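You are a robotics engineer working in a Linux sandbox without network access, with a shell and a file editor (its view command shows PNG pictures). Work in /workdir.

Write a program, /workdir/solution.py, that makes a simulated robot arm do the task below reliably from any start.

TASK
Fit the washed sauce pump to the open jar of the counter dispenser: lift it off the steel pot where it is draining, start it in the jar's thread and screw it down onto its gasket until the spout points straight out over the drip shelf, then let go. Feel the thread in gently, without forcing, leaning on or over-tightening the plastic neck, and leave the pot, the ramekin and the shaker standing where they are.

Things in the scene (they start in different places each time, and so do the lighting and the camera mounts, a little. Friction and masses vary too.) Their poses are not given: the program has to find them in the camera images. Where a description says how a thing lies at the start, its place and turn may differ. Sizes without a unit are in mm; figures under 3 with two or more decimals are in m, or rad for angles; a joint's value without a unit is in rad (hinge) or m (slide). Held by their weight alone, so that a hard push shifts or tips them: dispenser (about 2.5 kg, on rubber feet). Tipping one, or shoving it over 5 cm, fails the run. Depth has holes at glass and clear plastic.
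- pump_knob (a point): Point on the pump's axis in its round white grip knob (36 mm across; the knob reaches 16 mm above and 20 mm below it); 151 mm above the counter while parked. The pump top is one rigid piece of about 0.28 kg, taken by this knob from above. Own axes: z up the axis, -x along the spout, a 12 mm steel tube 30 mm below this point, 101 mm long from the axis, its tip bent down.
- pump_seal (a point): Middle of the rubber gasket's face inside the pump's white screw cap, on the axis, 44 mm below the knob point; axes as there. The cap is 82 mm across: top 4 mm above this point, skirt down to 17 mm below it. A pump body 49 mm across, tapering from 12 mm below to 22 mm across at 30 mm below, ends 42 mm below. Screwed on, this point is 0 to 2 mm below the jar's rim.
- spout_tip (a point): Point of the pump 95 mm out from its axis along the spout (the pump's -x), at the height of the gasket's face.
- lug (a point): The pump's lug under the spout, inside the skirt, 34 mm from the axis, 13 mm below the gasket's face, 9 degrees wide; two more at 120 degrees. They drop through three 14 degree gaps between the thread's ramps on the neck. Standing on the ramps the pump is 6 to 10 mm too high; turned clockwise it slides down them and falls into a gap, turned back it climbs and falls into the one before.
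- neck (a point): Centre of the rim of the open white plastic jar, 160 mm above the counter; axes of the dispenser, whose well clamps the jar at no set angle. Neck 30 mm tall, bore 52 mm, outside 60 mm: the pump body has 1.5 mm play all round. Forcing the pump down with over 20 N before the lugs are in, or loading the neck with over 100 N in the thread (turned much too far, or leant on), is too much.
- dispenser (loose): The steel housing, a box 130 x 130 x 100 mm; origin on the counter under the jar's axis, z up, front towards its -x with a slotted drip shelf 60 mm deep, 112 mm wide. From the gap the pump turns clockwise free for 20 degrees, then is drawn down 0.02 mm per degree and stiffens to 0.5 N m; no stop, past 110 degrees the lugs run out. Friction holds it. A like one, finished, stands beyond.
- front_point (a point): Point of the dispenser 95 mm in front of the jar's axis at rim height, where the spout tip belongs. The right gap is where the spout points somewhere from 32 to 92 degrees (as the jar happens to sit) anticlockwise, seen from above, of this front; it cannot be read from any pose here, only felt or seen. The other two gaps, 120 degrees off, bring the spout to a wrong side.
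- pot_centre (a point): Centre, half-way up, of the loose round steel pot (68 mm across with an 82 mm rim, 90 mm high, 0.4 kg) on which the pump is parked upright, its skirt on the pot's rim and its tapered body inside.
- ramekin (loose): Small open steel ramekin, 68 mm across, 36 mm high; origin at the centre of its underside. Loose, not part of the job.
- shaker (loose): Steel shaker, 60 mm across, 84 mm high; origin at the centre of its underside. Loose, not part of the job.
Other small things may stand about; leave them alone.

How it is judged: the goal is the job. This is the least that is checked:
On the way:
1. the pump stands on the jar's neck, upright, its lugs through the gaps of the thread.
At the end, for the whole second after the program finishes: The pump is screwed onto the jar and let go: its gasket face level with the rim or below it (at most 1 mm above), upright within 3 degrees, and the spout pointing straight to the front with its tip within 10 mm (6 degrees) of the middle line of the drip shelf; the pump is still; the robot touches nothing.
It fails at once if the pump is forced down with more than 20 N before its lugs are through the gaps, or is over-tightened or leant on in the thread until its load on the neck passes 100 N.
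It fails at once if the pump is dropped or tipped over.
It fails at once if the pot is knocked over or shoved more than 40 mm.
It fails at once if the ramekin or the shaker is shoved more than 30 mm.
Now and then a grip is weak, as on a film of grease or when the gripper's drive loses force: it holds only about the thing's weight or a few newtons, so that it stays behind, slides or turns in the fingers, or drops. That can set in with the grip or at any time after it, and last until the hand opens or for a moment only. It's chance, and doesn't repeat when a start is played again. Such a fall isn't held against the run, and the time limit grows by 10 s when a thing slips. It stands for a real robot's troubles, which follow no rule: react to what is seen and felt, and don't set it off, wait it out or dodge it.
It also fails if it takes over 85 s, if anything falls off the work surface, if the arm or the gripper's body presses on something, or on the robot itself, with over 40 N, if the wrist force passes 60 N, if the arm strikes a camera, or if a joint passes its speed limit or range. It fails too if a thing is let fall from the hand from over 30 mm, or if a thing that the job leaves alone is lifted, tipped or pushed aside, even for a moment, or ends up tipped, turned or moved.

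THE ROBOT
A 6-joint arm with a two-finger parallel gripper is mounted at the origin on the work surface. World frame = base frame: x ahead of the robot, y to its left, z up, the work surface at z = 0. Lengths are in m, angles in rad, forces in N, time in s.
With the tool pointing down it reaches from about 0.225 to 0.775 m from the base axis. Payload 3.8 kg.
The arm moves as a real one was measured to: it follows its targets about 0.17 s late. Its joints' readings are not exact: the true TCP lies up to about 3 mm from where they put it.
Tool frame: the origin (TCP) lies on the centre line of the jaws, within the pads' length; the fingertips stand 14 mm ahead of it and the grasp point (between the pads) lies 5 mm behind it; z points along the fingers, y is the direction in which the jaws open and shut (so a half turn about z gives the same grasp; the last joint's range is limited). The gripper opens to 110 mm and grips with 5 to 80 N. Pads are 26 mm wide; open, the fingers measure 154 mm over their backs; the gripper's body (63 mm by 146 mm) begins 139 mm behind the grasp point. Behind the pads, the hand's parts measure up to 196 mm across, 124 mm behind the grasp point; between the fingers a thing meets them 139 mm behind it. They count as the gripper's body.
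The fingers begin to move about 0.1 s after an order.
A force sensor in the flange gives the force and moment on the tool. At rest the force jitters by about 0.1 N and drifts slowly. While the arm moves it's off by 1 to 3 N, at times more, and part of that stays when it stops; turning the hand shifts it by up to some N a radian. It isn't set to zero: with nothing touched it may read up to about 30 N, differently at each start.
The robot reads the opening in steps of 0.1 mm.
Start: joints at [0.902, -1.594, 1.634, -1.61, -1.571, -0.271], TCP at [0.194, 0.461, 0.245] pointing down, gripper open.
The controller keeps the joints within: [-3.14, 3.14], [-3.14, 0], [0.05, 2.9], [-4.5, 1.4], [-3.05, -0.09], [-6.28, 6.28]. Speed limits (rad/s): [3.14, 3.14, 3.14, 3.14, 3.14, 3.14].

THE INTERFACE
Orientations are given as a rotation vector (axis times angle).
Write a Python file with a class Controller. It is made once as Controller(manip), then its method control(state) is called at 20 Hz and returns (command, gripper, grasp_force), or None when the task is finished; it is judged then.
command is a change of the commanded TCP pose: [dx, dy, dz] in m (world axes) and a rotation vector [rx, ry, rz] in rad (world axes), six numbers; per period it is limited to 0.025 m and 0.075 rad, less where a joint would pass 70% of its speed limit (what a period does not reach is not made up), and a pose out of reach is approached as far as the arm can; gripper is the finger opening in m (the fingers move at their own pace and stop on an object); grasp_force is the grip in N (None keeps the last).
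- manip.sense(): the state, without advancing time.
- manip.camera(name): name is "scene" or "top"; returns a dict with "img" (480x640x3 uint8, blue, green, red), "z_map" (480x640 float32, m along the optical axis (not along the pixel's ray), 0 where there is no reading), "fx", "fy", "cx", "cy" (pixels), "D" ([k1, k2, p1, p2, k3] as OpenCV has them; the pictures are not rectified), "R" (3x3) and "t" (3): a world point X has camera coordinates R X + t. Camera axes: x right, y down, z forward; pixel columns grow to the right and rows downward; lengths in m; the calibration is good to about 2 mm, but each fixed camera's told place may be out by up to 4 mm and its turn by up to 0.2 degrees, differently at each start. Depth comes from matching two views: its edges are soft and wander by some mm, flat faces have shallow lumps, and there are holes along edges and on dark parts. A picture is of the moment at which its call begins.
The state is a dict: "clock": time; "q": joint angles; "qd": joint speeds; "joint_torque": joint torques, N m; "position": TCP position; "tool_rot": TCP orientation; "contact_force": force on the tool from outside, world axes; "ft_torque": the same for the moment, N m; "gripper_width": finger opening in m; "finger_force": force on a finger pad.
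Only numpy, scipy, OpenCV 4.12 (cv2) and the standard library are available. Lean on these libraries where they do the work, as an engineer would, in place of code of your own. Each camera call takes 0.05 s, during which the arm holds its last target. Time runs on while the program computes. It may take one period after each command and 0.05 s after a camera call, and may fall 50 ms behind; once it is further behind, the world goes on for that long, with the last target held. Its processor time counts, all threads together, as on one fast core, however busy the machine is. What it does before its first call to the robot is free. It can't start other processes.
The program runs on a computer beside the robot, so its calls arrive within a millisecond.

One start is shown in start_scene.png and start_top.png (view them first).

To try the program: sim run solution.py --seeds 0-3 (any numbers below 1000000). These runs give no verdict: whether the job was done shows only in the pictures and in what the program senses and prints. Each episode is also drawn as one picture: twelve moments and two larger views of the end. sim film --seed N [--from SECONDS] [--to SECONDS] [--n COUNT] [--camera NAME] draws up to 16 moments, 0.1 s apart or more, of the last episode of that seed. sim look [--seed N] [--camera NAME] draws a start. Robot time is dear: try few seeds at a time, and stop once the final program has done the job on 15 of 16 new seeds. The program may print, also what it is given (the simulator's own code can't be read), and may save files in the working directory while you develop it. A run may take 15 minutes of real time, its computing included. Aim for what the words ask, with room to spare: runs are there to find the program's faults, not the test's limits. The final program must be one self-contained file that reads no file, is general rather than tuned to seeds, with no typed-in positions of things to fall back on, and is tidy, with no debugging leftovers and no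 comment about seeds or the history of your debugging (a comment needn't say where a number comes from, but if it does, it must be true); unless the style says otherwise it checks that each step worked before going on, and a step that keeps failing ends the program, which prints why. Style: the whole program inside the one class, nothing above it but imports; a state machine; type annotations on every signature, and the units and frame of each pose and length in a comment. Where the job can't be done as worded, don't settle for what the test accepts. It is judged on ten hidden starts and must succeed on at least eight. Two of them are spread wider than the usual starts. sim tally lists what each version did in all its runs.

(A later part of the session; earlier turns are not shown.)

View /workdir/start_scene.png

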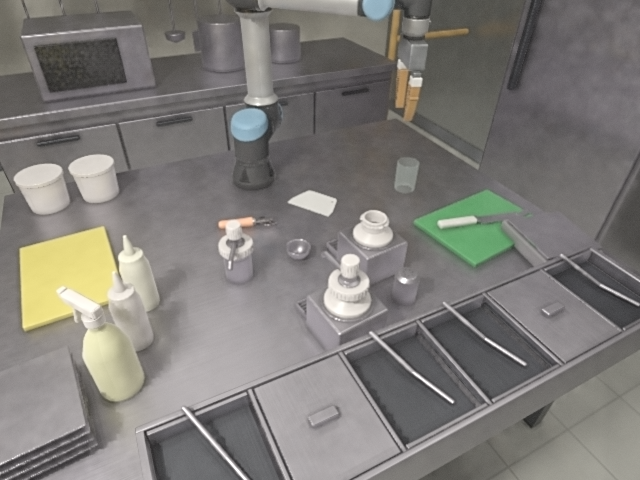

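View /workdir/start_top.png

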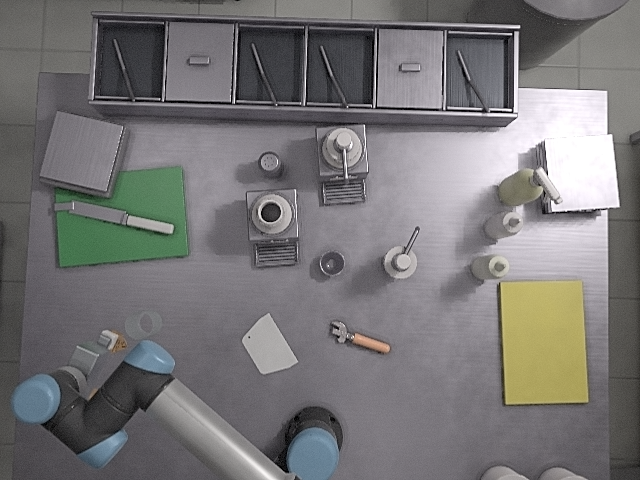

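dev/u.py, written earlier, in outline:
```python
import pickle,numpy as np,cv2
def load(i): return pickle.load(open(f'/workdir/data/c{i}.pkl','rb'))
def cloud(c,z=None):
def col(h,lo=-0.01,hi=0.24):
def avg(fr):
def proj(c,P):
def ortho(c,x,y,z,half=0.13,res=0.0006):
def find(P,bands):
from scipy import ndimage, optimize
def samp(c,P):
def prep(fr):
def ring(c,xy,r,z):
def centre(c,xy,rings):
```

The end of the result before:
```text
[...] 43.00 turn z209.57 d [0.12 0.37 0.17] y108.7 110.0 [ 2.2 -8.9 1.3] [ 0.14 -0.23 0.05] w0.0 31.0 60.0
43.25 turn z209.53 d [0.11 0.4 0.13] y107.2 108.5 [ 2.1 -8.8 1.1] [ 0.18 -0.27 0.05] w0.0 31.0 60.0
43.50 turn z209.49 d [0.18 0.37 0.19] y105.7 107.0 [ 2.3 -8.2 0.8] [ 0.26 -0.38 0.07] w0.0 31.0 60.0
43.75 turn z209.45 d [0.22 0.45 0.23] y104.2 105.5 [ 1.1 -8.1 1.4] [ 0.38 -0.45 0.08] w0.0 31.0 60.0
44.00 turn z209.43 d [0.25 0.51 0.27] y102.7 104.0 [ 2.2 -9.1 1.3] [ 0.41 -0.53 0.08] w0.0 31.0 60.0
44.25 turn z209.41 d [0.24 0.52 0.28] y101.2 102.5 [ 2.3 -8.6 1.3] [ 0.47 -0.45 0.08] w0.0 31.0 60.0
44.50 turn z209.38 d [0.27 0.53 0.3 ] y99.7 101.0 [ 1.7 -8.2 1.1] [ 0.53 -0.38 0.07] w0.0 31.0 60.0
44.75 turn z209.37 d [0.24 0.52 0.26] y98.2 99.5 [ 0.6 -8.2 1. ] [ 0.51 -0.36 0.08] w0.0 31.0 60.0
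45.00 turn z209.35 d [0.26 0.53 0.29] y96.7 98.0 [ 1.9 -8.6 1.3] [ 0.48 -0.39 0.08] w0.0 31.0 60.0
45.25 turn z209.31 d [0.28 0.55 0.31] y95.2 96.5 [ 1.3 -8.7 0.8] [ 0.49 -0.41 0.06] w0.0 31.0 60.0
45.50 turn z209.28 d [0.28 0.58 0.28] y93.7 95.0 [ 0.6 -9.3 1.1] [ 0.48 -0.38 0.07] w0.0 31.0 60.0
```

```bash
cd /workdir; cat > dev/p2.py <<'E'
from u import *
from scipy.spatial.transform import Rotation as Rot
log=[];fh=open('/workdir/dev/log.pkl','rb')
try:
    while 1: log.append(pickle.load(fh))
except EOFError: pass
X=[]
for tag,st,p,w in log:
    R=Rot.from_rotvec(st['tool_rot']).as_matrix(); X.append(np.r_[st['clock'],np.degrees(p[3]),p[2]*1e3,R.T@st['contact_force'],R.T@st['ft_torque']])
X=np.array(X)
for k in range(0,len(X),14): print(log[k][0],np.round(X[k:k+14].mean(0),2),np.round(X[k:k+14,3:].std(0),2))
_,pics=pickle.load(open('dev/exp.pkl','rb'))
cv2.imwrite('dev/t.png',np.vstack([np.hstack([cv2.resize(a[100:260,300:460],None,fx=4,fy=4,interpolation=cv2.INTER_CUBIC) for a in (pics[k][0]['img'],col(cloud(pics[k][0])[...,2],.08,.3))]) for k in pics]))
E
python3 dev/p2.py | tr -s ' '
```

View /workdir/dev/t.png

```text
 [ 0.7 -111.68 245.41 -5.33 -0.42 7.6 -0.07 -0.22 -0.06] [0.39 0.38 0.33 0.03 0.02 0. ]
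 [ 1.42 -100.96 248.56 -6.19 0.31 8.05 -0.13 -0.25 -0.05] [1.03 0.58 0.56 0.01 0.02 0.01]
 [ 2.12 -77.34 255.5 -5.32 0.12 7.93 -0.11 -0.22 -0.05] [0.71 1.21 0.89 0.01 0.02 0.01]
 [ 2.82 -50.42 263.41 -3.83 0.72 7.97 -0.1 -0.15 -0.04] [0.97 1.12 1.1 0.01 0.02 0.01]
 [ 3.52 -32.68 268.63 -3.96 2.01 7.95 -0.14 -0.13 -0.04] [0.58 0.67 1.01 0.02 0.01 0. ]
 [ 4.22 -28.09 267.8 -4.21 1.55 8.03 -0.12 -0.15 -0.04] [0.53 0.26 0.42 0.01 0.02 0.01]
 [ 4.92 -28. 194.33 -4.06 2.46 7.61 -0.12 -0.18 -0.04] [0.86 0.73 0.91 0.01 0.01 0.01]
 [ 5.62 -28. 149.06 -4.13 1.85 7.89 -0.12 -0.17 -0.03] [0.38 0.32 0.59 0.01 0.01 0. ]
probe [ 6.32 -28. 149. -4.01 1.78 7.68 -0.12 -0.17 -0.03] [0.11 0.13 0.11 0.01 0.01 0.01]
probe [ 7.02 -28. 149. -4.09 1.72 7.65 -0.12 -0.17 -0.03] [0.11 0.18 0.16 0.01 0.01 0.01]
probe [ 7.72 -28. 149. -4.01 1.76 7.73 -0.12 -0.17 -0.03] [0.1 0.14 0.13 0.01 0.01 0.01]
probe [ 8.43 -27.95 149. -4.02 1.89 7.62 -0.2 -0.17 -0.03] [0.16 0.38 0.26 0.12 0.01 0.01]
probe [ 9.12 -18.86 149. -4.24 1.97 7.62 -0.12 -0.17 -0.03] [0.46 0.43 0.32 0.01 0.01 0.01]
probe [ 9.82 18.6 149. -4.38 2.36 7.59 -0.14 -0.17 -0.03] [0.59 0.65 0.66 0.02 0.01 0.01]
probe [ 10.52 54.44 149. -5.89 3.02 7.33 -0.16 -0.2 -0.05] [0.57 0.77 0.62 0.01 0.01 0.01]
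probe [ 11.22 61.98 149. -6.33 2.89 8.26 -0.16 -0.23 -0.05] [0.38 0.39 0.27 0.01 0.01 0.01]
probe [ 11.92 62. 149. -6.56 2.63 8.43 -0.16 -0.23 -0.05] [0.12 0.12 0.13 0.01 0.01 0. ]
probe [ 12.62 62. 149. -6.5 2.64 8.36 -0.16 -0.23 -0.05] [0.11 0.15 0.11 0.01 0.01 0.01]
probe [ 13.32 62. 149. -6.54 2.65 8.43 -0.16 -0.23 -0.06] [0.11 0.1 0.15 0.01 0.01 0.01]
probe [ 14.02 62. 149. -6.28 2.37 8.04 -0.11 -0.22 -0.05] [0.22 0.29 0.24 0.1 0.01 0.01]
probe [ 14.72 62. 149. -6.5 2.71 7.86 -0.16 -0.23 -0.05] [0.14 0.11 0.14 0.01 0. 0.01]
probe [ 15.42 62. 149. -6.55 2.76 7.88 -0.16 -0.23 -0.05] [0.18 0.15 0.14 0.01 0. 0.01]
probe [ 16.12 62. 149. -6.45 2.75 7.92 -0.16 -0.23 -0.05] [0.11 0.14 0.12 0.01 0.01 0. ]
probe [ 16.82 62. 149. -6.39 2.81 7.83 -0.2 -0.23 -0.05] [0.16 0.31 0.11 0.08 0.01 0.01]
probe [ 17.52 62. 149. -6.54 2.65 7.97 -0.16 -0.23 -0.05] [0.15 0.18 0.22 0.01 0.01 0.01]
grasp [ 18.23 62. 149. -6.6 2.79 7.91 -0.14 -0.23 -0.05] [0.13 0.25 0.12 0.03 0.01 0.01]
grasp [ 18.92 62. 160.32 -6.7 3.01 9.96 -0.19 -0.23 -0.05] [0.27 0.46 1.67 0.04 0.01 0.01]
lift [ 19.62 62. 256.46 -6.68 2.7 11.59 -0.18 -0.22 -0.05] [0.83 0.57 1.09 0.01 0.01 0.01]
lift [ 20.32 62.87 299.86 -6.65 3.48 11. -0.2 -0.24 -0.05] [0.34 0.44 0.43 0.03 0.02 0.01]
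carry [ 21.02 79.77 300. -7.44 3.18 10.6 -0.2 -0.31 -0.05] [0.67 0.85 0.81 0.02 0.02 0.01]
carry [ 21.72 121.17 300. -7.16 2.21 10.38 -0.17 -0.28 -0.06] [1.07 0.97 0.81 0.02 0.03 0.01]
carry [ 22.42 158.88 300. -7.11 1.05 10.67 -0.18 -0.24 -0.07] [0.81 0.82 0.87 0.02 0.02 0.01]
carry [ 23.12 170.31 296.39 -7.01 0.54 10.48 -0.15 -0.25 -0.07] [0.44 0.61 0.56 0.03 0.01 0.01]
carry [ 23.82 170.55 253.61 -7.47 0.59 10.94 -0.11 -0.27 -0.07] [0.81 0.45 0.72 0.01 0.01 0.01]
carry [ 24.61 170.55 243.21 -7.31 0.42 10.68 -0.11 -0.27 -0.07] [0.7 0.32 0.42 0.01 0.02 0.01]
down [ 25.32 170.55 239.62 -7.25 0.15 10.67 -0.1 -0.26 -0.07] [0.14 0.17 0.08 0. 0.01 0.01]
down [ 26.02 170.55 236.62 -7.28 0.06 9.93 -0.09 -0.26 -0.07] [0.2 0.2 0.39 0.01 0.01 0.01]
down [ 26.72 170.55 233.12 -7. -0.41 10.51 -0.08 -0.26 -0.07] [0.19 0.21 0.21 0.01 0.01 0. ]
down [ 27.42 170.55 229.62 -7.67 0.28 10.69 -0.11 -0.27 -0.07] [0.27 0.26 0.3 0.01 0.01 0.01]
down [ 28.12 170.55 226.12 -7.06 0.35 10.44 -0.11 -0.26 -0.06] [0.21 0.16 0.28 0.01 0.01 0.01]
down [ 28.82 170.55 222.62 -7.72 0.54 10.4 -0.11 -0.27 -0.07] [0.29 0.29 0.2 0.01 0.01 0.01]
down [ 29.52 170.55 219.16 -7.42 0.44 10.7 -0.11 -0.27 -0.07] [0.24 0.32 0.43 0.01 0.01 0.01]
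down [ 30.22 170.55 217.05 -7.53 0.67 10.58 -0.12 -0.27 -0.06] [0.26 0.23 0.24 0.01 0.01 0.01]
down [ 30.92 170.55 215.65 -6.99 -0.16 8.56 0.15 -0. -0.07] [0.5 0.57 1.02 0.17 0.17 0.01]
down [ 31.62 170.55 214.36 -5.82 -1.94 6.39 0.75 0.43 -0.06] [0.5 0.47 1.68 0.14 0.17 0.01]
hold [ 32.33 170.55 214.1 -6.81 -1.91 9.29 0.77 0.17 -0.07] [0.16 0.12 0.14 0.01 0.01 0.01]
hold [ 33.02 168.6 213.87 -6.76 -1.46 9.45 0.66 0.15 -0.08] [0.38 0.44 0.33 0.07 0.03 0.01]
turn [ 33.72 164.4 213.29 -6.74 -1.17 9.99 0.56 0.13 -0.08] [0.23 0.36 0.39 0.02 0.01 0.01]
turn [ 34.42 160.2 212.7 -6.76 -0.75 9.82 0.39 0.13 -0.09] [0.31 0.33 0.45 0.04 0.01 0.01]
turn [ 35.12 156. 212.12 -6.98 -0.47 9.9 0.35 -0. -0.09] [0.39 0.28 0.68 0.02 0.07 0.02]
turn [ 35.83 151.8 211.8 -6.35 -0.44 6.03 0.27 0.11 -0.14] [0.66 0.27 1.29 0.05 0.14 0.02]
turn [ 36.52 147.6 211.73 -6.69 0.81 7.31 -0.06 -0.05 -0.09] [0.25 0.41 0.6 0.1 0.03 0.01]
turn [ 37.22 143.4 211.45 -7.76 1.1 8.05 -0.17 -0.15 -0.09] [0.36 0.44 0.32 0.02 0.03 0.01]
turn [ 37.93 139.2 211.09 -7.69 1.09 8.44 -0.2 -0.24 -0.08] [0.36 0.38 0.42 0.02 0.04 0.01]
turn [ 38.62 135. 210.68 -7.9 2.12 8.82 -0.27 -0.29 -0.08] [0.34 0.37 0.33 0.02 0.03 0.01]
turn [ 39.33 130.8 210.31 -7.04 2.25 7.83 -0.25 -0.34 -0.09] [0.36 0.32 0.43 0.01 0.01 0.01]
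turn [ 40.02 126.6 210.08 -7.24 2.36 7.2 -0.24 -0.3 -0.09] [0.26 0.35 0.29 0.02 0.01 0.01]
turn [ 40.72 122.4 209.92 -6.95 2.38 6.53 -0.24 -0.28 -0.09] [0.28 0.34 0.24 0.02 0.01 0.01]
turn [ 41.42 118.2 209.8 -6.72 3.13 6.67 -0.42 -0.14 -0.11] [0.5 0.34 0.33 0.04 0.08 0.01]
turn [ 42.13 114. 209.69 -6.7 2.94 6.58 -0.38 0.03 -0.11] [0.3 0.34 0.4 0.02 0.05 0.01]
turn [ 42.82 109.8 209.59 -6.08 3.18 6.33 -0.38 0.19 -0.11] [0.43 0.38 0.24 0.01 0.03 0.01]
turn [ 43.52 105.6 209.49 -5.13 3.37 6.48 -0.54 0.34 -0.12] [0.37 0.24 0.35 0.09 0.06 0.01]
turn [ 44.22 101.4 209.41 -4.97 3.54 6.28 -0.62 0.54 -0.13] [0.59 0.43 0.19 0.06 0.08 0.01]
turn [ 44.92 97.2 209.35 -4.74 3.42 6.17 -0.52 0.62 -0.12] [0.43 0.38 0.43 0.01 0.01 0.01]
turn [ 45.5 93.75 209.28 -4.66 3.12 6.43 -0.48 0.65 -0.12] [0.29 0.12 0.35 0.01 0.01 0. ]
```

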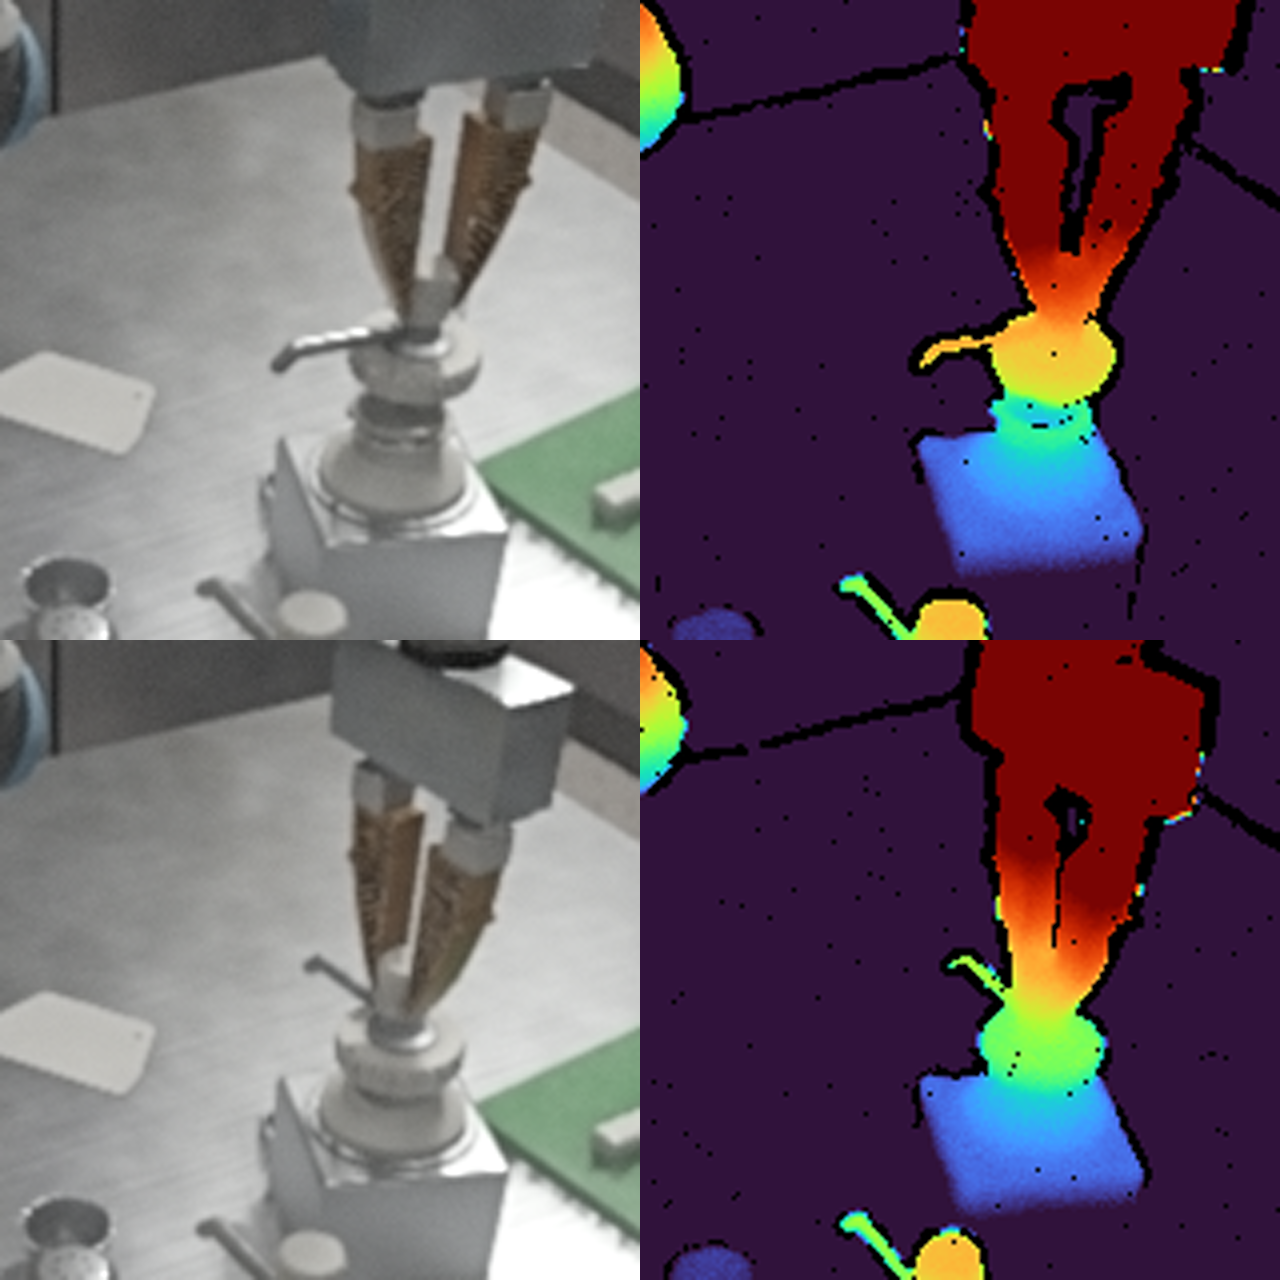

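```bash
cd /workdir; python3 - <<'E'
import sys; sys.path.insert(0,'dev')
import pickle,numpy as np
fh=open('dev/log.pkl','rb'); L=[]
try:
    while 1: L.append(pickle.load(fh))
except EOFError: pass
for k in (0,120,240,480,-1): t,s,p,w=L[k]; print(s['q'][[0,5]],p[3],np.arctan2(p[1],p[0]), s['q'][5]+p[3]-s['q'][0])
E
cat > solution.py <<'E'
from typing import Any, Callable, Generator, Optional

import cv2
import numpy as np
from scipy import ndimage, optimize
from scipy.spatial.transform import Rotation


class Controller:
    """Takes the sauce pump off its pot and screws it onto the dispenser's jar.

    A state machine: each state is a generator that yields once per control period and
    returns the name of the next state.

        survey -> reach -> centre -> grip -> lift -> carry -> set_down -> find_gap
               -> screw -> release -> inspect -> done

    After a failed step the hand lets go, the camera finds the pump again and the job is
    taken up from there (regrip, if the pump is on the jar).

    Units: m, rad, N, N m, s. Positions are in the world (base) frame unless said otherwise.
    A hand pose is [x, y, z, yaw] of the TCP with the tool pointing down. Yaws and headings
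    are about world z, anticlockwise from world x. A bearing is the spout's heading less the
    heading of the dispenser's front.
    """

    Steps = Generator[None, None, Any]
    View = dict[str, Any]

    PERIOD = 0.05  # s

    # Pump; m, heights above its gasket face.
    KNOB_RADIUS = 0.018
    KNOB_POINT = 0.044
    KNOB_TOP = 0.060
    CAP_RADIUS = 0.041
    CAP_TOP = 0.004
    CAP_BOTTOM = -0.017
    SPOUT_LEVEL = 0.014
    SPOUT_RADIUS = 0.006

    # Heights above the counter (world z) and radii; m.
    PARKED = 0.107  # gasket face of the pump on its pot
    RIM = 0.160
    BORE_RADIUS = 0.026
    SHOULDER_FOOT = 0.104
    SHOULDER_RADIUS = 0.051
    HOUSING_TOP = 0.100
    SHELF_TOP = 0.015
    TRAVEL = 0.300  # TCP

    # Hand.
    GRIP_LEVEL = 0.042  # m, TCP above the gasket face
    FINGERTIP = 0.014  # m, below the TCP
    OPEN = 0.068  # m
    LOST_WIDTH = 0.024  # m, narrower than this the knob is gone
    LIGHT_GRIP = 5.0  # N
    FIRM_GRIP = 60.0  # N
    WRIST_RANGE = (-4.2, 2.2)  # rad, last joint; leaves room for the turns that follow
    LEVER = 0.35  # m, from the force sensor down to the pump's body

    # Thread.
    START_BEARING = np.radians(102.0)  # rad, on the ramp that leads to the right gap
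    LAST_BEARING = np.radians(24.0)  # rad, beyond every place of the right gap
    RAMP_SLOPE = 0.004 / np.radians(106.0)  # m/rad
    PRESS = 5.0  # N
    WALL_TORQUE = 0.12  # N m, a lug has met the far side of its gap
    MAX_TORQUE = 0.8  # N m
    GRIP_TWIST = np.radians(0.0)  # rad/(N m), give of the fingers
    GOOD_BEARING = np.radians(3.0)  # rad

    MAX_TRIES = 3

    def __init__(self, manip: Any) -> None:
        self.manip = manip
        self.state: dict[str, Any] = manip.sense()
        self.pose = self._measured_pose()  # hand pose wanted
        self.sent = self.pose.copy()  # hand pose commanded so far
        self.home = self.pose[:2].copy()  # m, xy at which the arm hides nothing
        self.opening = self.OPEN  # m
        self.grip_force = self.LIGHT_GRIP  # N
        self.zero = np.zeros(6)  # N and N m, tool frame: the sensor's offset
        self.rays: dict[str, np.ndarray] = {}  # camera frame, per pixel, scaled to z = 1

        self.pump_seen = np.zeros(2)  # m, xy of the parked pump as the top camera has it
        self.jar_seen = np.zeros(2)  # m, xy of the jar as the top camera has it
        self.camera_shift = np.zeros(2)  # m, xy as the arm has it less xy as seen
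        self.jar = np.zeros(2)  # m, xy of the jar as the arm has it
        self.front = 0.0  # rad, heading of the dispenser's front
        self.spout = 0.0  # rad, heading of the spout when last seen out of the hand
        self.spout_in_hand = 0.0  # rad, spout heading less hand yaw
        self.hang = self.GRIP_LEVEL  # m, TCP above the gasket face of the held pump
        self.start_bearing = self.START_BEARING  # rad
        self.threaded = False  # the lugs were felt under the thread

        self.failures: dict[str, int] = {}
        self.states: dict[str, Callable[[], Controller.Steps]] = {
            "survey": self._survey, "reach": self._reach, "centre": self._centre,
            "grip": self._grip, "lift": self._lift, "carry": self._carry,
            "set_down": self._set_down, "find_gap": self._find_gap, "screw": self._screw,
            "release": self._release, "inspect": self._inspect, "regrip": self._regrip,
        }
        self.name = "survey"
        self.steps = self._survey()

    def control(self, state: dict[str, Any]) -> Optional[tuple[np.ndarray, float, float]]:
        """Advances the state machine by one period."""
        self.state = state
        while self.name in self.states:
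            try:
                next(self.steps)
            except StopIteration as finished:
                self.name = finished.value
                if self.name in self.states:
                    self.steps = self.states[self.name]()
                continue
            change = self.pose - self.sent
            self.sent = self.pose.copy()
            return np.r_[change[:3], 0.0, 0.0, change[3]], self.opening, self.grip_force
        return None

    def _failed(self, reason: str, recovery: str) -> str:
        """Counts a failure of the present state and names the state to go on with."""
        self.failures[self.name] = self.failures.get(self.name, 0) + 1
        if self.failures[self.name] > self.MAX_TRIES:
            print(f"Giving up, {self.name} keeps failing: {reason}.")
            return "stopped"
        print(f"{self.state['clock']:.1f} s, {self.name}: {reason}; going on with {recovery}.")
        return recovery

    # ------------------------------------------------------------------ states

    def _survey(self) -> Steps:
        """Finds the dispenser and the parked pump in the top camera."""
        yield
        view = self._look("top", 4)
        dispenser = self._find_dispenser(view)
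        pump = self._find_parked_pump(view)
        if dispenser is None or pump is None:
            return self._failed(f"no {'pump' if pump is None else 'open jar'} in view", "survey")
        self.jar_seen, self.front = dispenser
        self.pump_seen, self.spout = pump
        return "reach"

    def _reach(self) -> Steps:
        """Lowers the open fingers round the knob of the parked pump."""
        xy = self.pump_seen + self.camera_shift
        yaw = self._nearest_yaw(self.spout, np.pi, xy)
        yield from self._move(np.r_[xy, self.TRAVEL - 0.03, yaw])
        if not (yield from self._straddle(self.PARKED)):
            return self._failed("the fingers met something beside the knob", "release")
        return "centre"

    def _centre(self) -> Steps:
        """Touches the knob from two sides, which also gives the top camera's error."""
        for turn in (0.0, np.pi / 2):
            yield from self._move(self.pose + [0.0, 0.0, 0.0, turn])
            offset = yield from self._touch_knob()
            if offset is None:
                return self._failed("no knob between the fingers", "release")
            self.pose[:2] += offset
        self.camera_shift = self.pose[:2] - self.pump_seen
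        self.jar = self.jar_seen + self.camera_shift
        return "grip"

    def _grip(self) -> Steps:
        if not (yield from self._close_on_knob()):
            return self._failed("the fingers closed on nothing", "release")
        return "lift"

    def _lift(self) -> Steps:
        """Lifts the pump clear of the pot and makes sure that it came along."""
        yield from self._move(np.r_[self.pose[:2], self.TRAVEL, self.pose[3]], speed=0.2)
        if not self._holding():
            return self._failed("the pump stayed behind", "release")
        return "carry"

    def _carry(self) -> Steps:
        """Brings the pump over the jar and looks at how it hangs in the fingers."""
        yield from self._move(self._pose_over_jar(self.TRAVEL), speed=0.3)
        yield from self._wait(0.25)
        held = self._find_held_pump(self._look("scene", 2)) if self._holding() else None
        if held is None:
            return self._failed("the pump is no longer in the hand", "release")
        hang, spout = held
        if abs(hang - self.hang) > 0.005:
            self.hang = hang
        if abs(self._wrap(spout - self.pose[3] - self.spout_in_hand)) > np.radians(8.0):
            self.spout_in_hand = spout - self.pose[3]
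        yield from self._move(self._pose_over_jar(self.RIM + self.hang + 0.026), speed=0.12)
        return "set_down"

    def _set_down(self) -> Steps:
        """Lets the taper find the bore, until the lugs rest on the ramps."""
        yield from self._tare()
        if not (yield from self._sink(self.RIM + self.hang - 0.006)):
            return self._failed("the pump found no rest on the neck", "release")
        return "find_gap"

    def _find_gap(self) -> Steps:
        """Turns the pump clockwise down the ramps until its lugs fall through the gaps."""
        step = np.radians(10.0) * self.PERIOD  # rad
        while self._bearing() > self.LAST_BEARING and self._holding():
            self.pose[3] -= step
            self.pose[2] -= self.RAMP_SLOPE * step
            load = self._comply(self.PRESS)
            yield
            if load[2] > 0.3 * self.PRESS and load[3] < self.WALL_TORQUE:
                continue
            ramp = self.pose[2]  # m, TCP z
            if not (yield from self._sink(ramp - 0.012)):
                return self._failed("the fingers slid down the knob", "release")
            if ramp - self.pose[2] > 0.0035:
                return "screw"
        self.start_bearing = self.START_BEARING + np.radians(12.0)
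        return self._failed("no gap was felt", "release")

    def _screw(self) -> Steps:
        """Turns the pump until the spout points to the front, then tries the thread's hold."""
        while self._holding():
            torque = self._comply(0.4 * self.PRESS)[3]
            if abs(torque) > self.MAX_TORQUE:
                return self._failed("the pump is too stiff to turn", "release")
            left = self._bearing() + self.GRIP_TWIST * torque  # rad
            if abs(left) < np.radians(0.2):
                break
            self.pose[3] -= np.clip(2.5 * left, -0.35, 0.35) * self.PERIOD
            yield
        yield from self._wait(0.3)
        self.threaded = yield from self._tug()
        if not self.threaded:
            return self._failed("the thread does not hold the pump", "release")
        return "release"

    def _release(self) -> Steps:
        """Lets go and takes the arm out of the top camera's view."""
        self.opening, self.grip_force = self.OPEN, self.LIGHT_GRIP
        yield from self._wait(0.5)
        yield from self._move(np.r_[self.pose[:2], self.TRAVEL, self.pose[3]], speed=0.25)
        yield from self._move(np.r_[self.home, self.pose[2:]])
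        yield from self._wait(0.2)
        return "inspect"

    def _inspect(self) -> Steps:
        """Looks where the pump is now, and ends the job if it is fitted."""
        yield
        view = self._look("top", 4)
        spout = self._find_fitted_spout(view)
        if spout is None:
            return self._failed("the pump is not on the jar", "survey")
        self.spout = spout
        bearing = self._wrap(spout - self.front)
        if self.threaded and abs(bearing) < self.GOOD_BEARING:
            print(f"Pump fitted, spout {np.degrees(bearing):+.1f} degrees from the front.")
            return "done"
        return self._failed(f"not fitted, spout at {np.degrees(bearing):+.0f} degrees", "regrip")

    def _regrip(self) -> Steps:
        """Takes the pump on the jar again: screws on if it is in the thread, else starts anew."""
        yaw = self._nearest_yaw(self.spout + np.pi / 2, np.pi, self.jar)
        yield from self._move(np.r_[self.jar, self.TRAVEL - 0.02, yaw])
        if not (yield from self._straddle(self.RIM + 0.004)):
            return self._failed("the fingers met something beside the knob", "release")
        if not (yield from self._close_on_knob()):
            return self._failed("the fingers closed on nothing", "release")
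        self.threaded = yield from self._tug()
        if self.threaded:
            return "screw"
        yield from self._move(self.pose + [0.0, 0.0, 0.014, 0.0], speed=0.02)
        yield from self._move(self._pose_over_jar(self.pose[2]))
        return "set_down"

    # ------------------------------------------------------------------ motion

    @staticmethod
    def _wrap(angle: Any) -> Any:
        """The angle or angles (rad) brought into [-pi, pi)."""
        return (angle + np.pi) % (2 * np.pi) - np.pi

    def _tool_axes(self) -> np.ndarray:
        """Rotation matrix from the tool frame to the world frame."""
        return Rotation.from_rotvec(self.state["tool_rot"]).as_matrix()

    def _measured_pose(self) -> np.ndarray:
        """Hand pose as the joints read it."""
        axes = self._tool_axes()
        return np.r_[self.state["position"], np.arctan2(axes[1, 0], axes[0, 0])]

    def _bearing(self) -> float:
        """Bearing (rad) of the held pump's spout at the commanded pose."""
        return self._wrap(self.pose[3] + self.spout_in_hand - self.front)

    def _nearest_yaw(self, yaw: float, repeat: float, xy: np.ndarray) -> float:
        """Of the yaws equal to `yaw` modulo `repeat` (rad), the nearest that suits the wrist at xy (m)."""
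        turns = (yaw - self.pose[3]) % repeat + repeat * np.arange(-4, 4)
        swing = np.arctan2(xy[1], xy[0]) - np.arctan2(self.pose[1], self.pose[0])
        wrist = self.state["q"][5] + swing - turns
        turns = turns[(wrist > self.WRIST_RANGE[0]) & (wrist < self.WRIST_RANGE[1])]
        return self.pose[3] + turns[np.abs(turns).argmin()]

    def _pose_over_jar(self, z: float) -> np.ndarray:
        """Hand pose on the jar's axis at height z (m), the spout at its starting bearing."""
        yaw = self.front + self.start_bearing - self.spout_in_hand
        return np.r_[self.jar, z, self._nearest_yaw(yaw, 2 * np.pi, self.jar)]

    def _wait(self, duration: float) -> Steps:
        for _ in range(round(duration / self.PERIOD)):
            yield

    def _path(self, goal: np.ndarray, speed: float, spin: float = 1.1) -> np.ndarray:
        """Hand poses, one per period, on an eased straight line to `goal` (m/s and rad/s at most)."""
        change = goal - self.pose
        duration = max(np.linalg.norm(change[:3]) / speed, abs(change[3]) / spin)
        cruise = np.ones(int(duration / self.PERIOD) + 1)
        share = np.cumsum(np.convolve(cruise, np.hanning(min(len(cruise), 10) + 2)[1:-1]))
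        return self.pose + np.outer(share / share[-1], change)

    def _move(self, goal: np.ndarray, speed: float = 0.35) -> Steps:
        """Moves through free space to the hand pose `goal` (speed in m/s)."""
        for self.pose in self._path(goal, speed):
            yield

    # ------------------------------------------------------------------ touch

    def _raw_wrench(self) -> np.ndarray:
        """Force (N) and moment (N m) in the tool frame, where the sensor's offset stays put."""
        axes = self._tool_axes()
        return np.r_[axes.T @ self.state["contact_force"], axes.T @ self.state["ft_torque"]]

    def _tare(self) -> Steps:
        """Lets the arm come to rest and zeroes the force sensor."""
        yield from self._wait(0.35)
        readings = []
        for _ in range(4):
            readings.append(self._raw_wrench())
            yield
        self.zero = np.mean(readings, axis=0)

    def _load(self) -> np.ndarray:
        """Load on the hand, world axes: [fx, fy, fz] in N and the torque about z in N m.

        The sideways forces come from the moments, which are far steadier than the forces.
        """
        force, moment = (self._raw_wrench() - self.zero).reshape(2, 3) @ self._tool_axes().T
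        return np.array([-moment[1] / self.LEVER, moment[0] / self.LEVER, force[2], moment[2]])

    def _holding(self) -> bool:
        return self.state["gripper_width"] > self.LOST_WIDTH

    def _straddle(self, gasket: float) -> Steps:
        """Lowers the open hand to the knob of a pump whose gasket face is at `gasket` (m).

        Returns whether it got there without touching anything.
        """
        goal = np.r_[self.pose[:2], gasket + self.GRIP_LEVEL, self.pose[3]]
        yield from self._move(goal + [0.0, 0.0, 0.042, 0.0], speed=0.2)
        self.zero = self._raw_wrench()
        for self.pose in self._path(goal, 0.06):
            yield
            if self._load()[2] > 8.0:
                self.pose[2] = self.state["position"][2] + 0.005
                return False
        return True

    def _touch_knob(self) -> Steps:
        """Closes slowly until one pad grazes the knob, and opens again.

        Returns the knob's offset from the TCP along the jaws (m, world xy), or None.
        """
        yield from self._tare()
        jaws = self._tool_axes()[:2, 1]
        offset = None
        while offset is None and self.state["gripper_width"] > self.LOST_WIDTH:
            self.opening -= 0.014 * self.PERIOD
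            yield
            push = self._load()[:2] @ jaws
            if abs(push) > 0.2 or self.state["finger_force"] > 1.0:
                slack = max(self.state["gripper_width"] / 2 - self.KNOB_RADIUS, 0.0)
                offset = np.sign(push) * slack * jaws
        self.opening = self.OPEN
        return offset

    def _close_on_knob(self) -> Steps:
        """Grips the knob, gently at first. Returns whether it is between the pads."""
        self.opening = 2 * self.KNOB_RADIUS + 0.006
        yield from self._tare()
        self.opening = 0.0
        yield from self._wait(0.25)
        self.grip_force = self.FIRM_GRIP
        yield from self._wait(0.3)
        self.spout_in_hand = self.spout - self.pose[3]
        self.hang = self.GRIP_LEVEL
        return self._holding()

    def _comply(self, press: float) -> np.ndarray:
        """One period of giving way sideways and pressing down with `press` N. Returns the load."""
        load = self._load()
        sideways = load[:2] - np.clip(load[:2], -0.2, 0.2)
        self.pose[:2] += np.clip(0.0006 * sideways, -0.004, 0.004) * self.PERIOD
        self.pose[2] += np.clip(0.0003 * (load[2] - press), -0.002, 0.005) * self.PERIOD
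        return load

    def _sink(self, floor: float) -> Steps:
        """Lowers the pump by feel until it rests. Returns False if the TCP passes z = `floor` (m)."""
        resting = 0
        for _ in range(round(12.0 / self.PERIOD)):
            load = self._comply(self.PRESS)
            if load[2] < 0.3 * self.PRESS:
                self.pose[2] -= 0.002 * self.PERIOD
            twist = load[3] - np.clip(load[3], -0.04, 0.04)
            self.pose[3] += np.clip(0.4 * twist, -0.1, 0.1) * self.PERIOD
            yield
            at_rest = load[2] > 0.75 * self.PRESS and np.linalg.norm(load[:2]) < 0.9
            resting = resting + 1 if at_rest else 0
            if resting >= 6:
                self.jar = self.pose[:2].copy()
                return True
            if self.pose[2] < floor:
                break
        return False

    def _tug(self) -> Steps:
        """Pulls lightly on the pump. Returns whether the thread holds it down."""
        start = self.pose[2]  # m, TCP z
        while self.pose[2] < start + 0.004:
            self.pose[2] += 0.003 * self.PERIOD
            yield
            if self._load()[2] < -6.0:
                self.pose[2] = start
                yield from self._wait(0.25)
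                return True
        return False

    # ------------------------------------------------------------------ sight

    def _look(self, name: str, frames: int) -> View:
        """Averages some frames into a view: calibration, grey spline and points (m, world)."""
        shots = [self.manip.camera(name) for _ in range(frames)]
        view = dict(shots[0])
        view["K"] = np.array([[view["fx"], 0, view["cx"]], [0, view["fy"], view["cy"]], [0, 0, 1]])
        if name not in self.rays:
            rows, columns = np.indices(view["z_map"].shape, dtype=np.float32)
            pixels = np.dstack([columns, rows]).reshape(-1, 1, 2)
            flat = cv2.undistortPoints(pixels, view["K"], view["D"]).reshape(-1, 2)
            self.rays[name] = np.c_[flat, np.ones(len(flat))]
        depths = np.array([shot["z_map"].ravel() for shot in shots])
        count = (depths > 0).sum(axis=0)
        good = count >= frames / 2
        depth = depths.sum(axis=0)[good] / count[good]
        points = (self.rays[name][good] * depth[:, None] - view["t"]) @ view["R"]
        reach = np.hypot(points[:, 0], points[:, 1])
        points = points[(points[:, 0] > 0.1) & (reach < 0.9)]
        points[:, 2] -= np.median(points[np.abs(points[:, 2]) < 0.02, 2])  # the counter is z = 0
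        view["points"] = points
        grey = np.mean([cv2.cvtColor(shot["img"], cv2.COLOR_BGR2GRAY) for shot in shots], axis=0)
        view["grey"] = ndimage.spline_filter(grey)
        return view

    @staticmethod
    def _grey_at(view: View, xy: np.ndarray, z: float) -> np.ndarray:
        """Brightness of the picture at the world points xy[..., 2] at height z (m)."""
        points = np.c_[xy.reshape(-1, 2), np.full(xy.size // 2, z)]
        pixels = cv2.projectPoints(points, cv2.Rodrigues(view["R"])[0], view["t"], view["K"], view["D"])[0]
        grey = ndimage.map_coordinates(view["grey"], pixels[:, 0, ::-1].T, prefilter=False, mode="nearest")
        return grey.reshape(xy.shape[:-1])

    @staticmethod
    def _match_profile(view: View, bands: list[tuple[float, float, float, float]]) -> Optional[np.ndarray]:
        """Rough xy (m) of the round thing that fills `bands` of (radius from, to, height from, to; m)."""
        cell = 0.003  # m
        points = view["points"]
        corner = points[:, :2].min(axis=0)
        index = ((points[:, :2] - corner) / cell).astype(int)
        shape = tuple(index.max(axis=0) + 1)
        flat = np.ravel_multi_index(index.T, shape)
        radius = cell * np.hypot(*np.mgrid[-22:23, -22:23])
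        score = np.ones(shape, np.float32)
        for inner, outer, low, high in bands:
            ring = ((radius >= inner) & (radius < outer)).astype(np.float32)
            fitting, present = (
                cv2.filter2D(np.bincount(cells, minlength=score.size).reshape(shape).astype(np.float32), -1, ring)
                for cells in (flat[(points[:, 2] > low) & (points[:, 2] < high)], flat))
            score *= fitting / (present + 3)
        score = cv2.GaussianBlur(score, (0, 0), 1.0)
        if score.max() < 0.35:
            return None
        return corner + cell * (np.array(np.unravel_index(score.argmax(), shape)) + 0.5)

    def _fit_circles(self, view: View, xy: np.ndarray, circles: list[tuple[float, float]]) -> np.ndarray:
        """Refines the axis xy (m) on the picture's edges along level `circles` of (radius, height; m)."""
        angles = np.linspace(0, 2 * np.pi, 48, endpoint=False)
        outward = np.c_[np.cos(angles), np.sin(angles)]
        for span, count in ((0.010, 21), (0.001, 7)):
            shifts = np.linspace(-span, span, count)
            centres = xy + np.dstack(np.meshgrid(shifts, shifts)).reshape(-1, 1, 2)
            score = np.zeros(len(centres))
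            for radius, z in circles:
                inside, outside = (self._grey_at(view, centres + (radius + side) * outward, z)
                                   for side in (-0.0012, 0.0012))
                score += np.tanh(np.abs(inside - outside) / 50).mean(axis=1)
            xy = centres[score.argmax(), 0]
        return xy

    def _strips(self, view: View, xy: np.ndarray, z: float, headings: np.ndarray,
                along: np.ndarray, across: np.ndarray) -> np.ndarray:
        """Brightness [heading, along, across] on level grids laid from xy at height z (m, rad)."""
        offsets = np.exp(1j * headings)[:, None, None] * (along[:, None] + 1j * across)
        return self._grey_at(view, xy + np.stack([offsets.real, offsets.imag], axis=-1), z)

    def _spout_from_depth(self, view: View, xy: np.ndarray, gasket: float) -> Optional[float]:
        """Rough heading (rad) of the spout of the pump on the axis xy, gasket face at `gasket` (m)."""
        x, y, z = (view["points"] - np.r_[xy, gasket]).T
        radius = np.hypot(x, y)
        tube = (radius > 0.055) & (radius < 0.095) & (z > -0.008) & (z < 0.032)
        headings = np.radians(np.arange(360))
        misses = self._wrap(np.arctan2(y[tube], x[tube])[:, None] - headings)
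        votes = np.exp(-0.5 * (misses / 0.08) ** 2).sum(axis=0)
        return headings[votes.argmax()] if votes.max() > 5 else None

    def _spout_heading(self, view: View, xy: np.ndarray, gasket: float) -> Optional[float]:
        """Heading (rad) of that spout, refined on the two edges of its tube in the top picture."""
        rough = self._spout_from_depth(view, xy, gasket)
        if rough is None:
            return None
        headings = rough + np.radians(np.arange(-5.0, 5.1, 0.25))
        across = self.SPOUT_RADIUS * np.array([-1.25, -0.75, 0.75, 1.25])
        grey = self._strips(view, xy, gasket + self.SPOUT_LEVEL, headings, np.arange(0.03, 0.088, 0.002), across)
        darker_inside = np.tanh((grey[..., [0, 3]] - grey[..., [1, 2]]) / 30)
        return headings[darker_inside.sum(axis=(1, 2)).argmax()]

    def _find_parked_pump(self, view: View) -> Optional[tuple[np.ndarray, float]]:
        """Axis xy (m) and spout heading (rad) of the pump on its pot."""
        xy = self._match_profile(view, [(0.0, 0.015, 0.15, 0.185),  # knob
                                        (0.025, 0.038, 0.095, 0.13),  # cap
                                        (0.05, 0.065, -0.02, 0.09)])  # free all round
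        if xy is None:
            return None
        xy = self._fit_circles(view, xy, [(self.CAP_RADIUS, self.PARKED + self.CAP_TOP),
                                          (self.KNOB_RADIUS, self.PARKED + self.KNOB_TOP)])
        spout = self._spout_heading(view, xy, self.PARKED)
        return None if spout is None else (xy, spout)

    def _find_dispenser(self, view: View) -> Optional[tuple[np.ndarray, float]]:
        """Axis xy (m) of the open jar and heading (rad) of the dispenser's front."""
        xy = self._match_profile(view, [(0.0, 0.018, 0.0, 0.135),  # bore
                                        (0.024, 0.033, 0.135, 0.175),  # rim
                                        (0.05, 0.062, 0.085, 0.12)])  # housing
        if xy is None:
            return None
        xy = self._fit_circles(view, xy, [(self.BORE_RADIUS, self.RIM), (self.SHOULDER_RADIUS, self.SHOULDER_FOOT)])
        # The housing's corners give its sides; the front is the side with the shelf's slots.
        x, y, z = (view["points"] - np.r_[xy, self.HOUSING_TOP]).T
        corners = (np.abs(np.hypot(x, y) - 0.082) < 0.012) & (np.abs(z) < 0.012)
        side = np.angle(-np.exp(4j * np.arctan2(y[corners], x[corners])).sum()) / 4
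        headings = (side + np.pi / 2 * np.arange(4)[:, None] + np.radians(np.arange(-5.0, 5.1, 0.25))).ravel()
        grey = self._strips(view, xy, self.SHELF_TOP, headings,
                            np.arange(0.085, 0.122, 0.001), np.arange(-0.042, 0.043, 0.004))
        stripes = np.abs(np.diff(grey.mean(axis=2), axis=1)).sum(axis=1)
        return xy, headings[stripes.argmax()]

    def _find_fitted_spout(self, view: View) -> Optional[float]:
        """Heading (rad) of the spout if the pump stands on the jar."""
        points = view["points"]
        knob = points[np.linalg.norm(points[:, :2] - self.jar_seen, axis=1) < 0.012, 2]
        if len(knob) == 0 or np.median(knob) < self.RIM + self.KNOB_POINT:
            return None
        xy = self._fit_circles(view, self.jar_seen, [(self.CAP_RADIUS, self.RIM + self.CAP_TOP),
                                                     (self.KNOB_RADIUS, self.RIM + self.KNOB_TOP)])
        return self._spout_heading(view, xy, self.RIM)

    def _cap_distance(self, gasket: np.ndarray, points: np.ndarray) -> np.ndarray:
        """Signed distances (m) of points from the cap of an upright pump with its gasket at `gasket` (m)."""
        x, y, z = (points - gasket).T
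        return np.maximum(np.hypot(x, y) - self.CAP_RADIUS, np.maximum(z - self.CAP_TOP, self.CAP_BOTTOM - z))

    def _find_held_pump(self, view: View) -> Optional[tuple[float, float]]:
        """TCP height above the gasket face (m) and spout heading (rad) of the pump in the raised hand."""
        tcp = self.state["position"]
        x, y, z = (view["points"] - tcp).T
        near = view["points"][(np.hypot(x, y) < 0.055) & (z < -self.FINGERTIP - 0.01) & (z > -0.095)]
        if len(near) < 100:
            return None
        guess = np.r_[tcp[:2], np.median(near[:, 2]) - self.CAP_TOP]
        gasket = optimize.least_squares(self._cap_distance, guess, args=(near,), loss="cauchy", f_scale=0.002).x
        spout = self._spout_from_depth(view, gasket[:2], gasket[2])
        return None if spout is None else (tcp[2] - gasket[2], spout)
E
cat > dev/hook.py <<'E'


import pickle as _pk, os as _os
_Base=Controller
class Controller(_Base):
    def __init__(s,m):
        super().__init__(m); s.id='%08x'%int.from_bytes(_os.urandom(4),'big'); s.fh=open(f'/workdir/logs/{s.id}.pkl','wb'); print('log',s.id); s.last=None; s.n=0
    def _look(s,name,n):
        v=super()._look(name,n); s.n+=1
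        _pk.dump(({k:(x.astype('f4') if k in('points','grey') else x) for k,x in v.items()},s.state,s.jar_seen,s.front),open(f'/workdir/logs/{s.id}_{s.n}_{name}.view','wb')); return v
    def _find_held_pump(s,v):
        r=super()._find_held_pump(v)
        print('  held',r and (round(r[0]*1e3,1),round(float(np.degrees(s._wrap(r[1]-s.pose[3]-s.spout_in_hand))),1))); return r
    def control(s,st):
        r=super().control(st)
        _pk.dump((s.name,st,s.pose.copy(),s.opening,s._load(),s._bearing(),s.pose[2]-s.hang-s.RIM),s.fh); s.fh.flush()
        if s.name!=s.last:
            s.last=s.name
            if s.name in('carry','set_down','find_gap','screw','release','regrip','done'): print(f"  {st['clock']:.1f} {s.name} h={(s.pose[2]-s.hang-s.RIM)*1e3:.1f} b={np.degrees(s._bearing()):.1f} w={st['gripper_width']*1e3:.1f}",np.round(s._load(),2),np.round((s.pose[:2]-s.jar_seen-s.camera_shift)*1e3,1) if s.name!='carry' else np.round(s.camera_shift*1e3,1))
        return r
E
cat > dev/go.sh <<'E'
cd /workdir; mkdir -p logs; cat solution.py dev/hook.py > dev/run.py; sim run dev/run.py --seeds $1
E
cat > dev/pl.py <<'E'
import sys,pickle,numpy as np
np.set_printoptions(suppress=True,linewidth=200)
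fh=open(f'/workdir/logs/{sys.argv[1]}.pkl','rb'); L=[]
try:
    while 1: L.append(pickle.load(fh))
except EOFError: pass
a,b,n=float(sys.argv[2]),float(sys.argv[3]),int(sys.argv[4])
for nm,st,p,w,ld,be,h in [l for l in L if a<=l[1]['clock']<=b][::n]:
    print(f"{st['clock']:.2f} {nm} xy {p[0]*1e3:.1f} {p[1]*1e3:.1f} h {h*1e3:.2f} dz {(st['position'][2]-p[2])*1e3:.2f} b {np.degrees(be):.1f} F {ld[0]:.1f} {ld[1]:.1f} {ld[2]:.1f} T {ld[3]:.2f} w {st['gripper_width']*1e3:.1f} ff {st['finger_force']:.1f}")
E
bash dev/go.sh 0
```

```text
[ 0.901668 -0.27138 ] -1.9685140657466016 1.172972509819248 -3.1415620657466015
[-0.500988 -3.153864] -0.4886921905584116 -0.27131982511348796 -3.1415681905584116
[-0.506592 -4.730196] 1.082104136236485 -0.2766154827508791 -3.1414998637635154
[ 0.14184  -5.976384] 2.97665903927633 0.3746288935857255 -3.1415649607236706
[ 0.130392 -4.648296] 1.6153022227207385 0.3652294807908547 -3.1633857772792617
seed 0: ran (42.36 s, 0.36 s of it while the program computed)
  peaks (forces smoothed over 0.04 s; joint_speed as a share of its limit): {'wrist_N': 11.62, 'joint_speed': 0.5}
  printed:
    log 7f70f4dd
      14.5 carry h=98.0 b=-8.5 w=32.8 [ 0.05 -0.06 -3.12 -0.01] [-3.6 -3. ]
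      held (np.float64(41.8), -5.7)
      20.3 set_down h=26.0 b=102.0 w=32.8 [ 0.1  -0.2  -3.74  0.02] [0. 0.]
      27.7 find_gap h=6.0 b=101.5 w=32.8 [-0.64 -0.37  5.45 -0.  ] [-1.2 -0.1]
      31.1 screw h=-0.1 b=91.5 w=32.8 [-0.39 -0.09  5.06 -0.01] [-1.8 -0.1]
      37.7 release h=-0.3 b=0.2 w=32.8 [-0.14 -0.36  1.25  0.48] [-1.3 -1.7]
    Pump fitted, spout +1.3 degrees from the front.
      40.9 done h=98.0 b=0.2 w=68.0 [ 0.16  0.12  3.23 -0.02] [-346.2  249.6]
seed 0 drawn, picture: /workdir/pics/film_11_0.png
1 run
```

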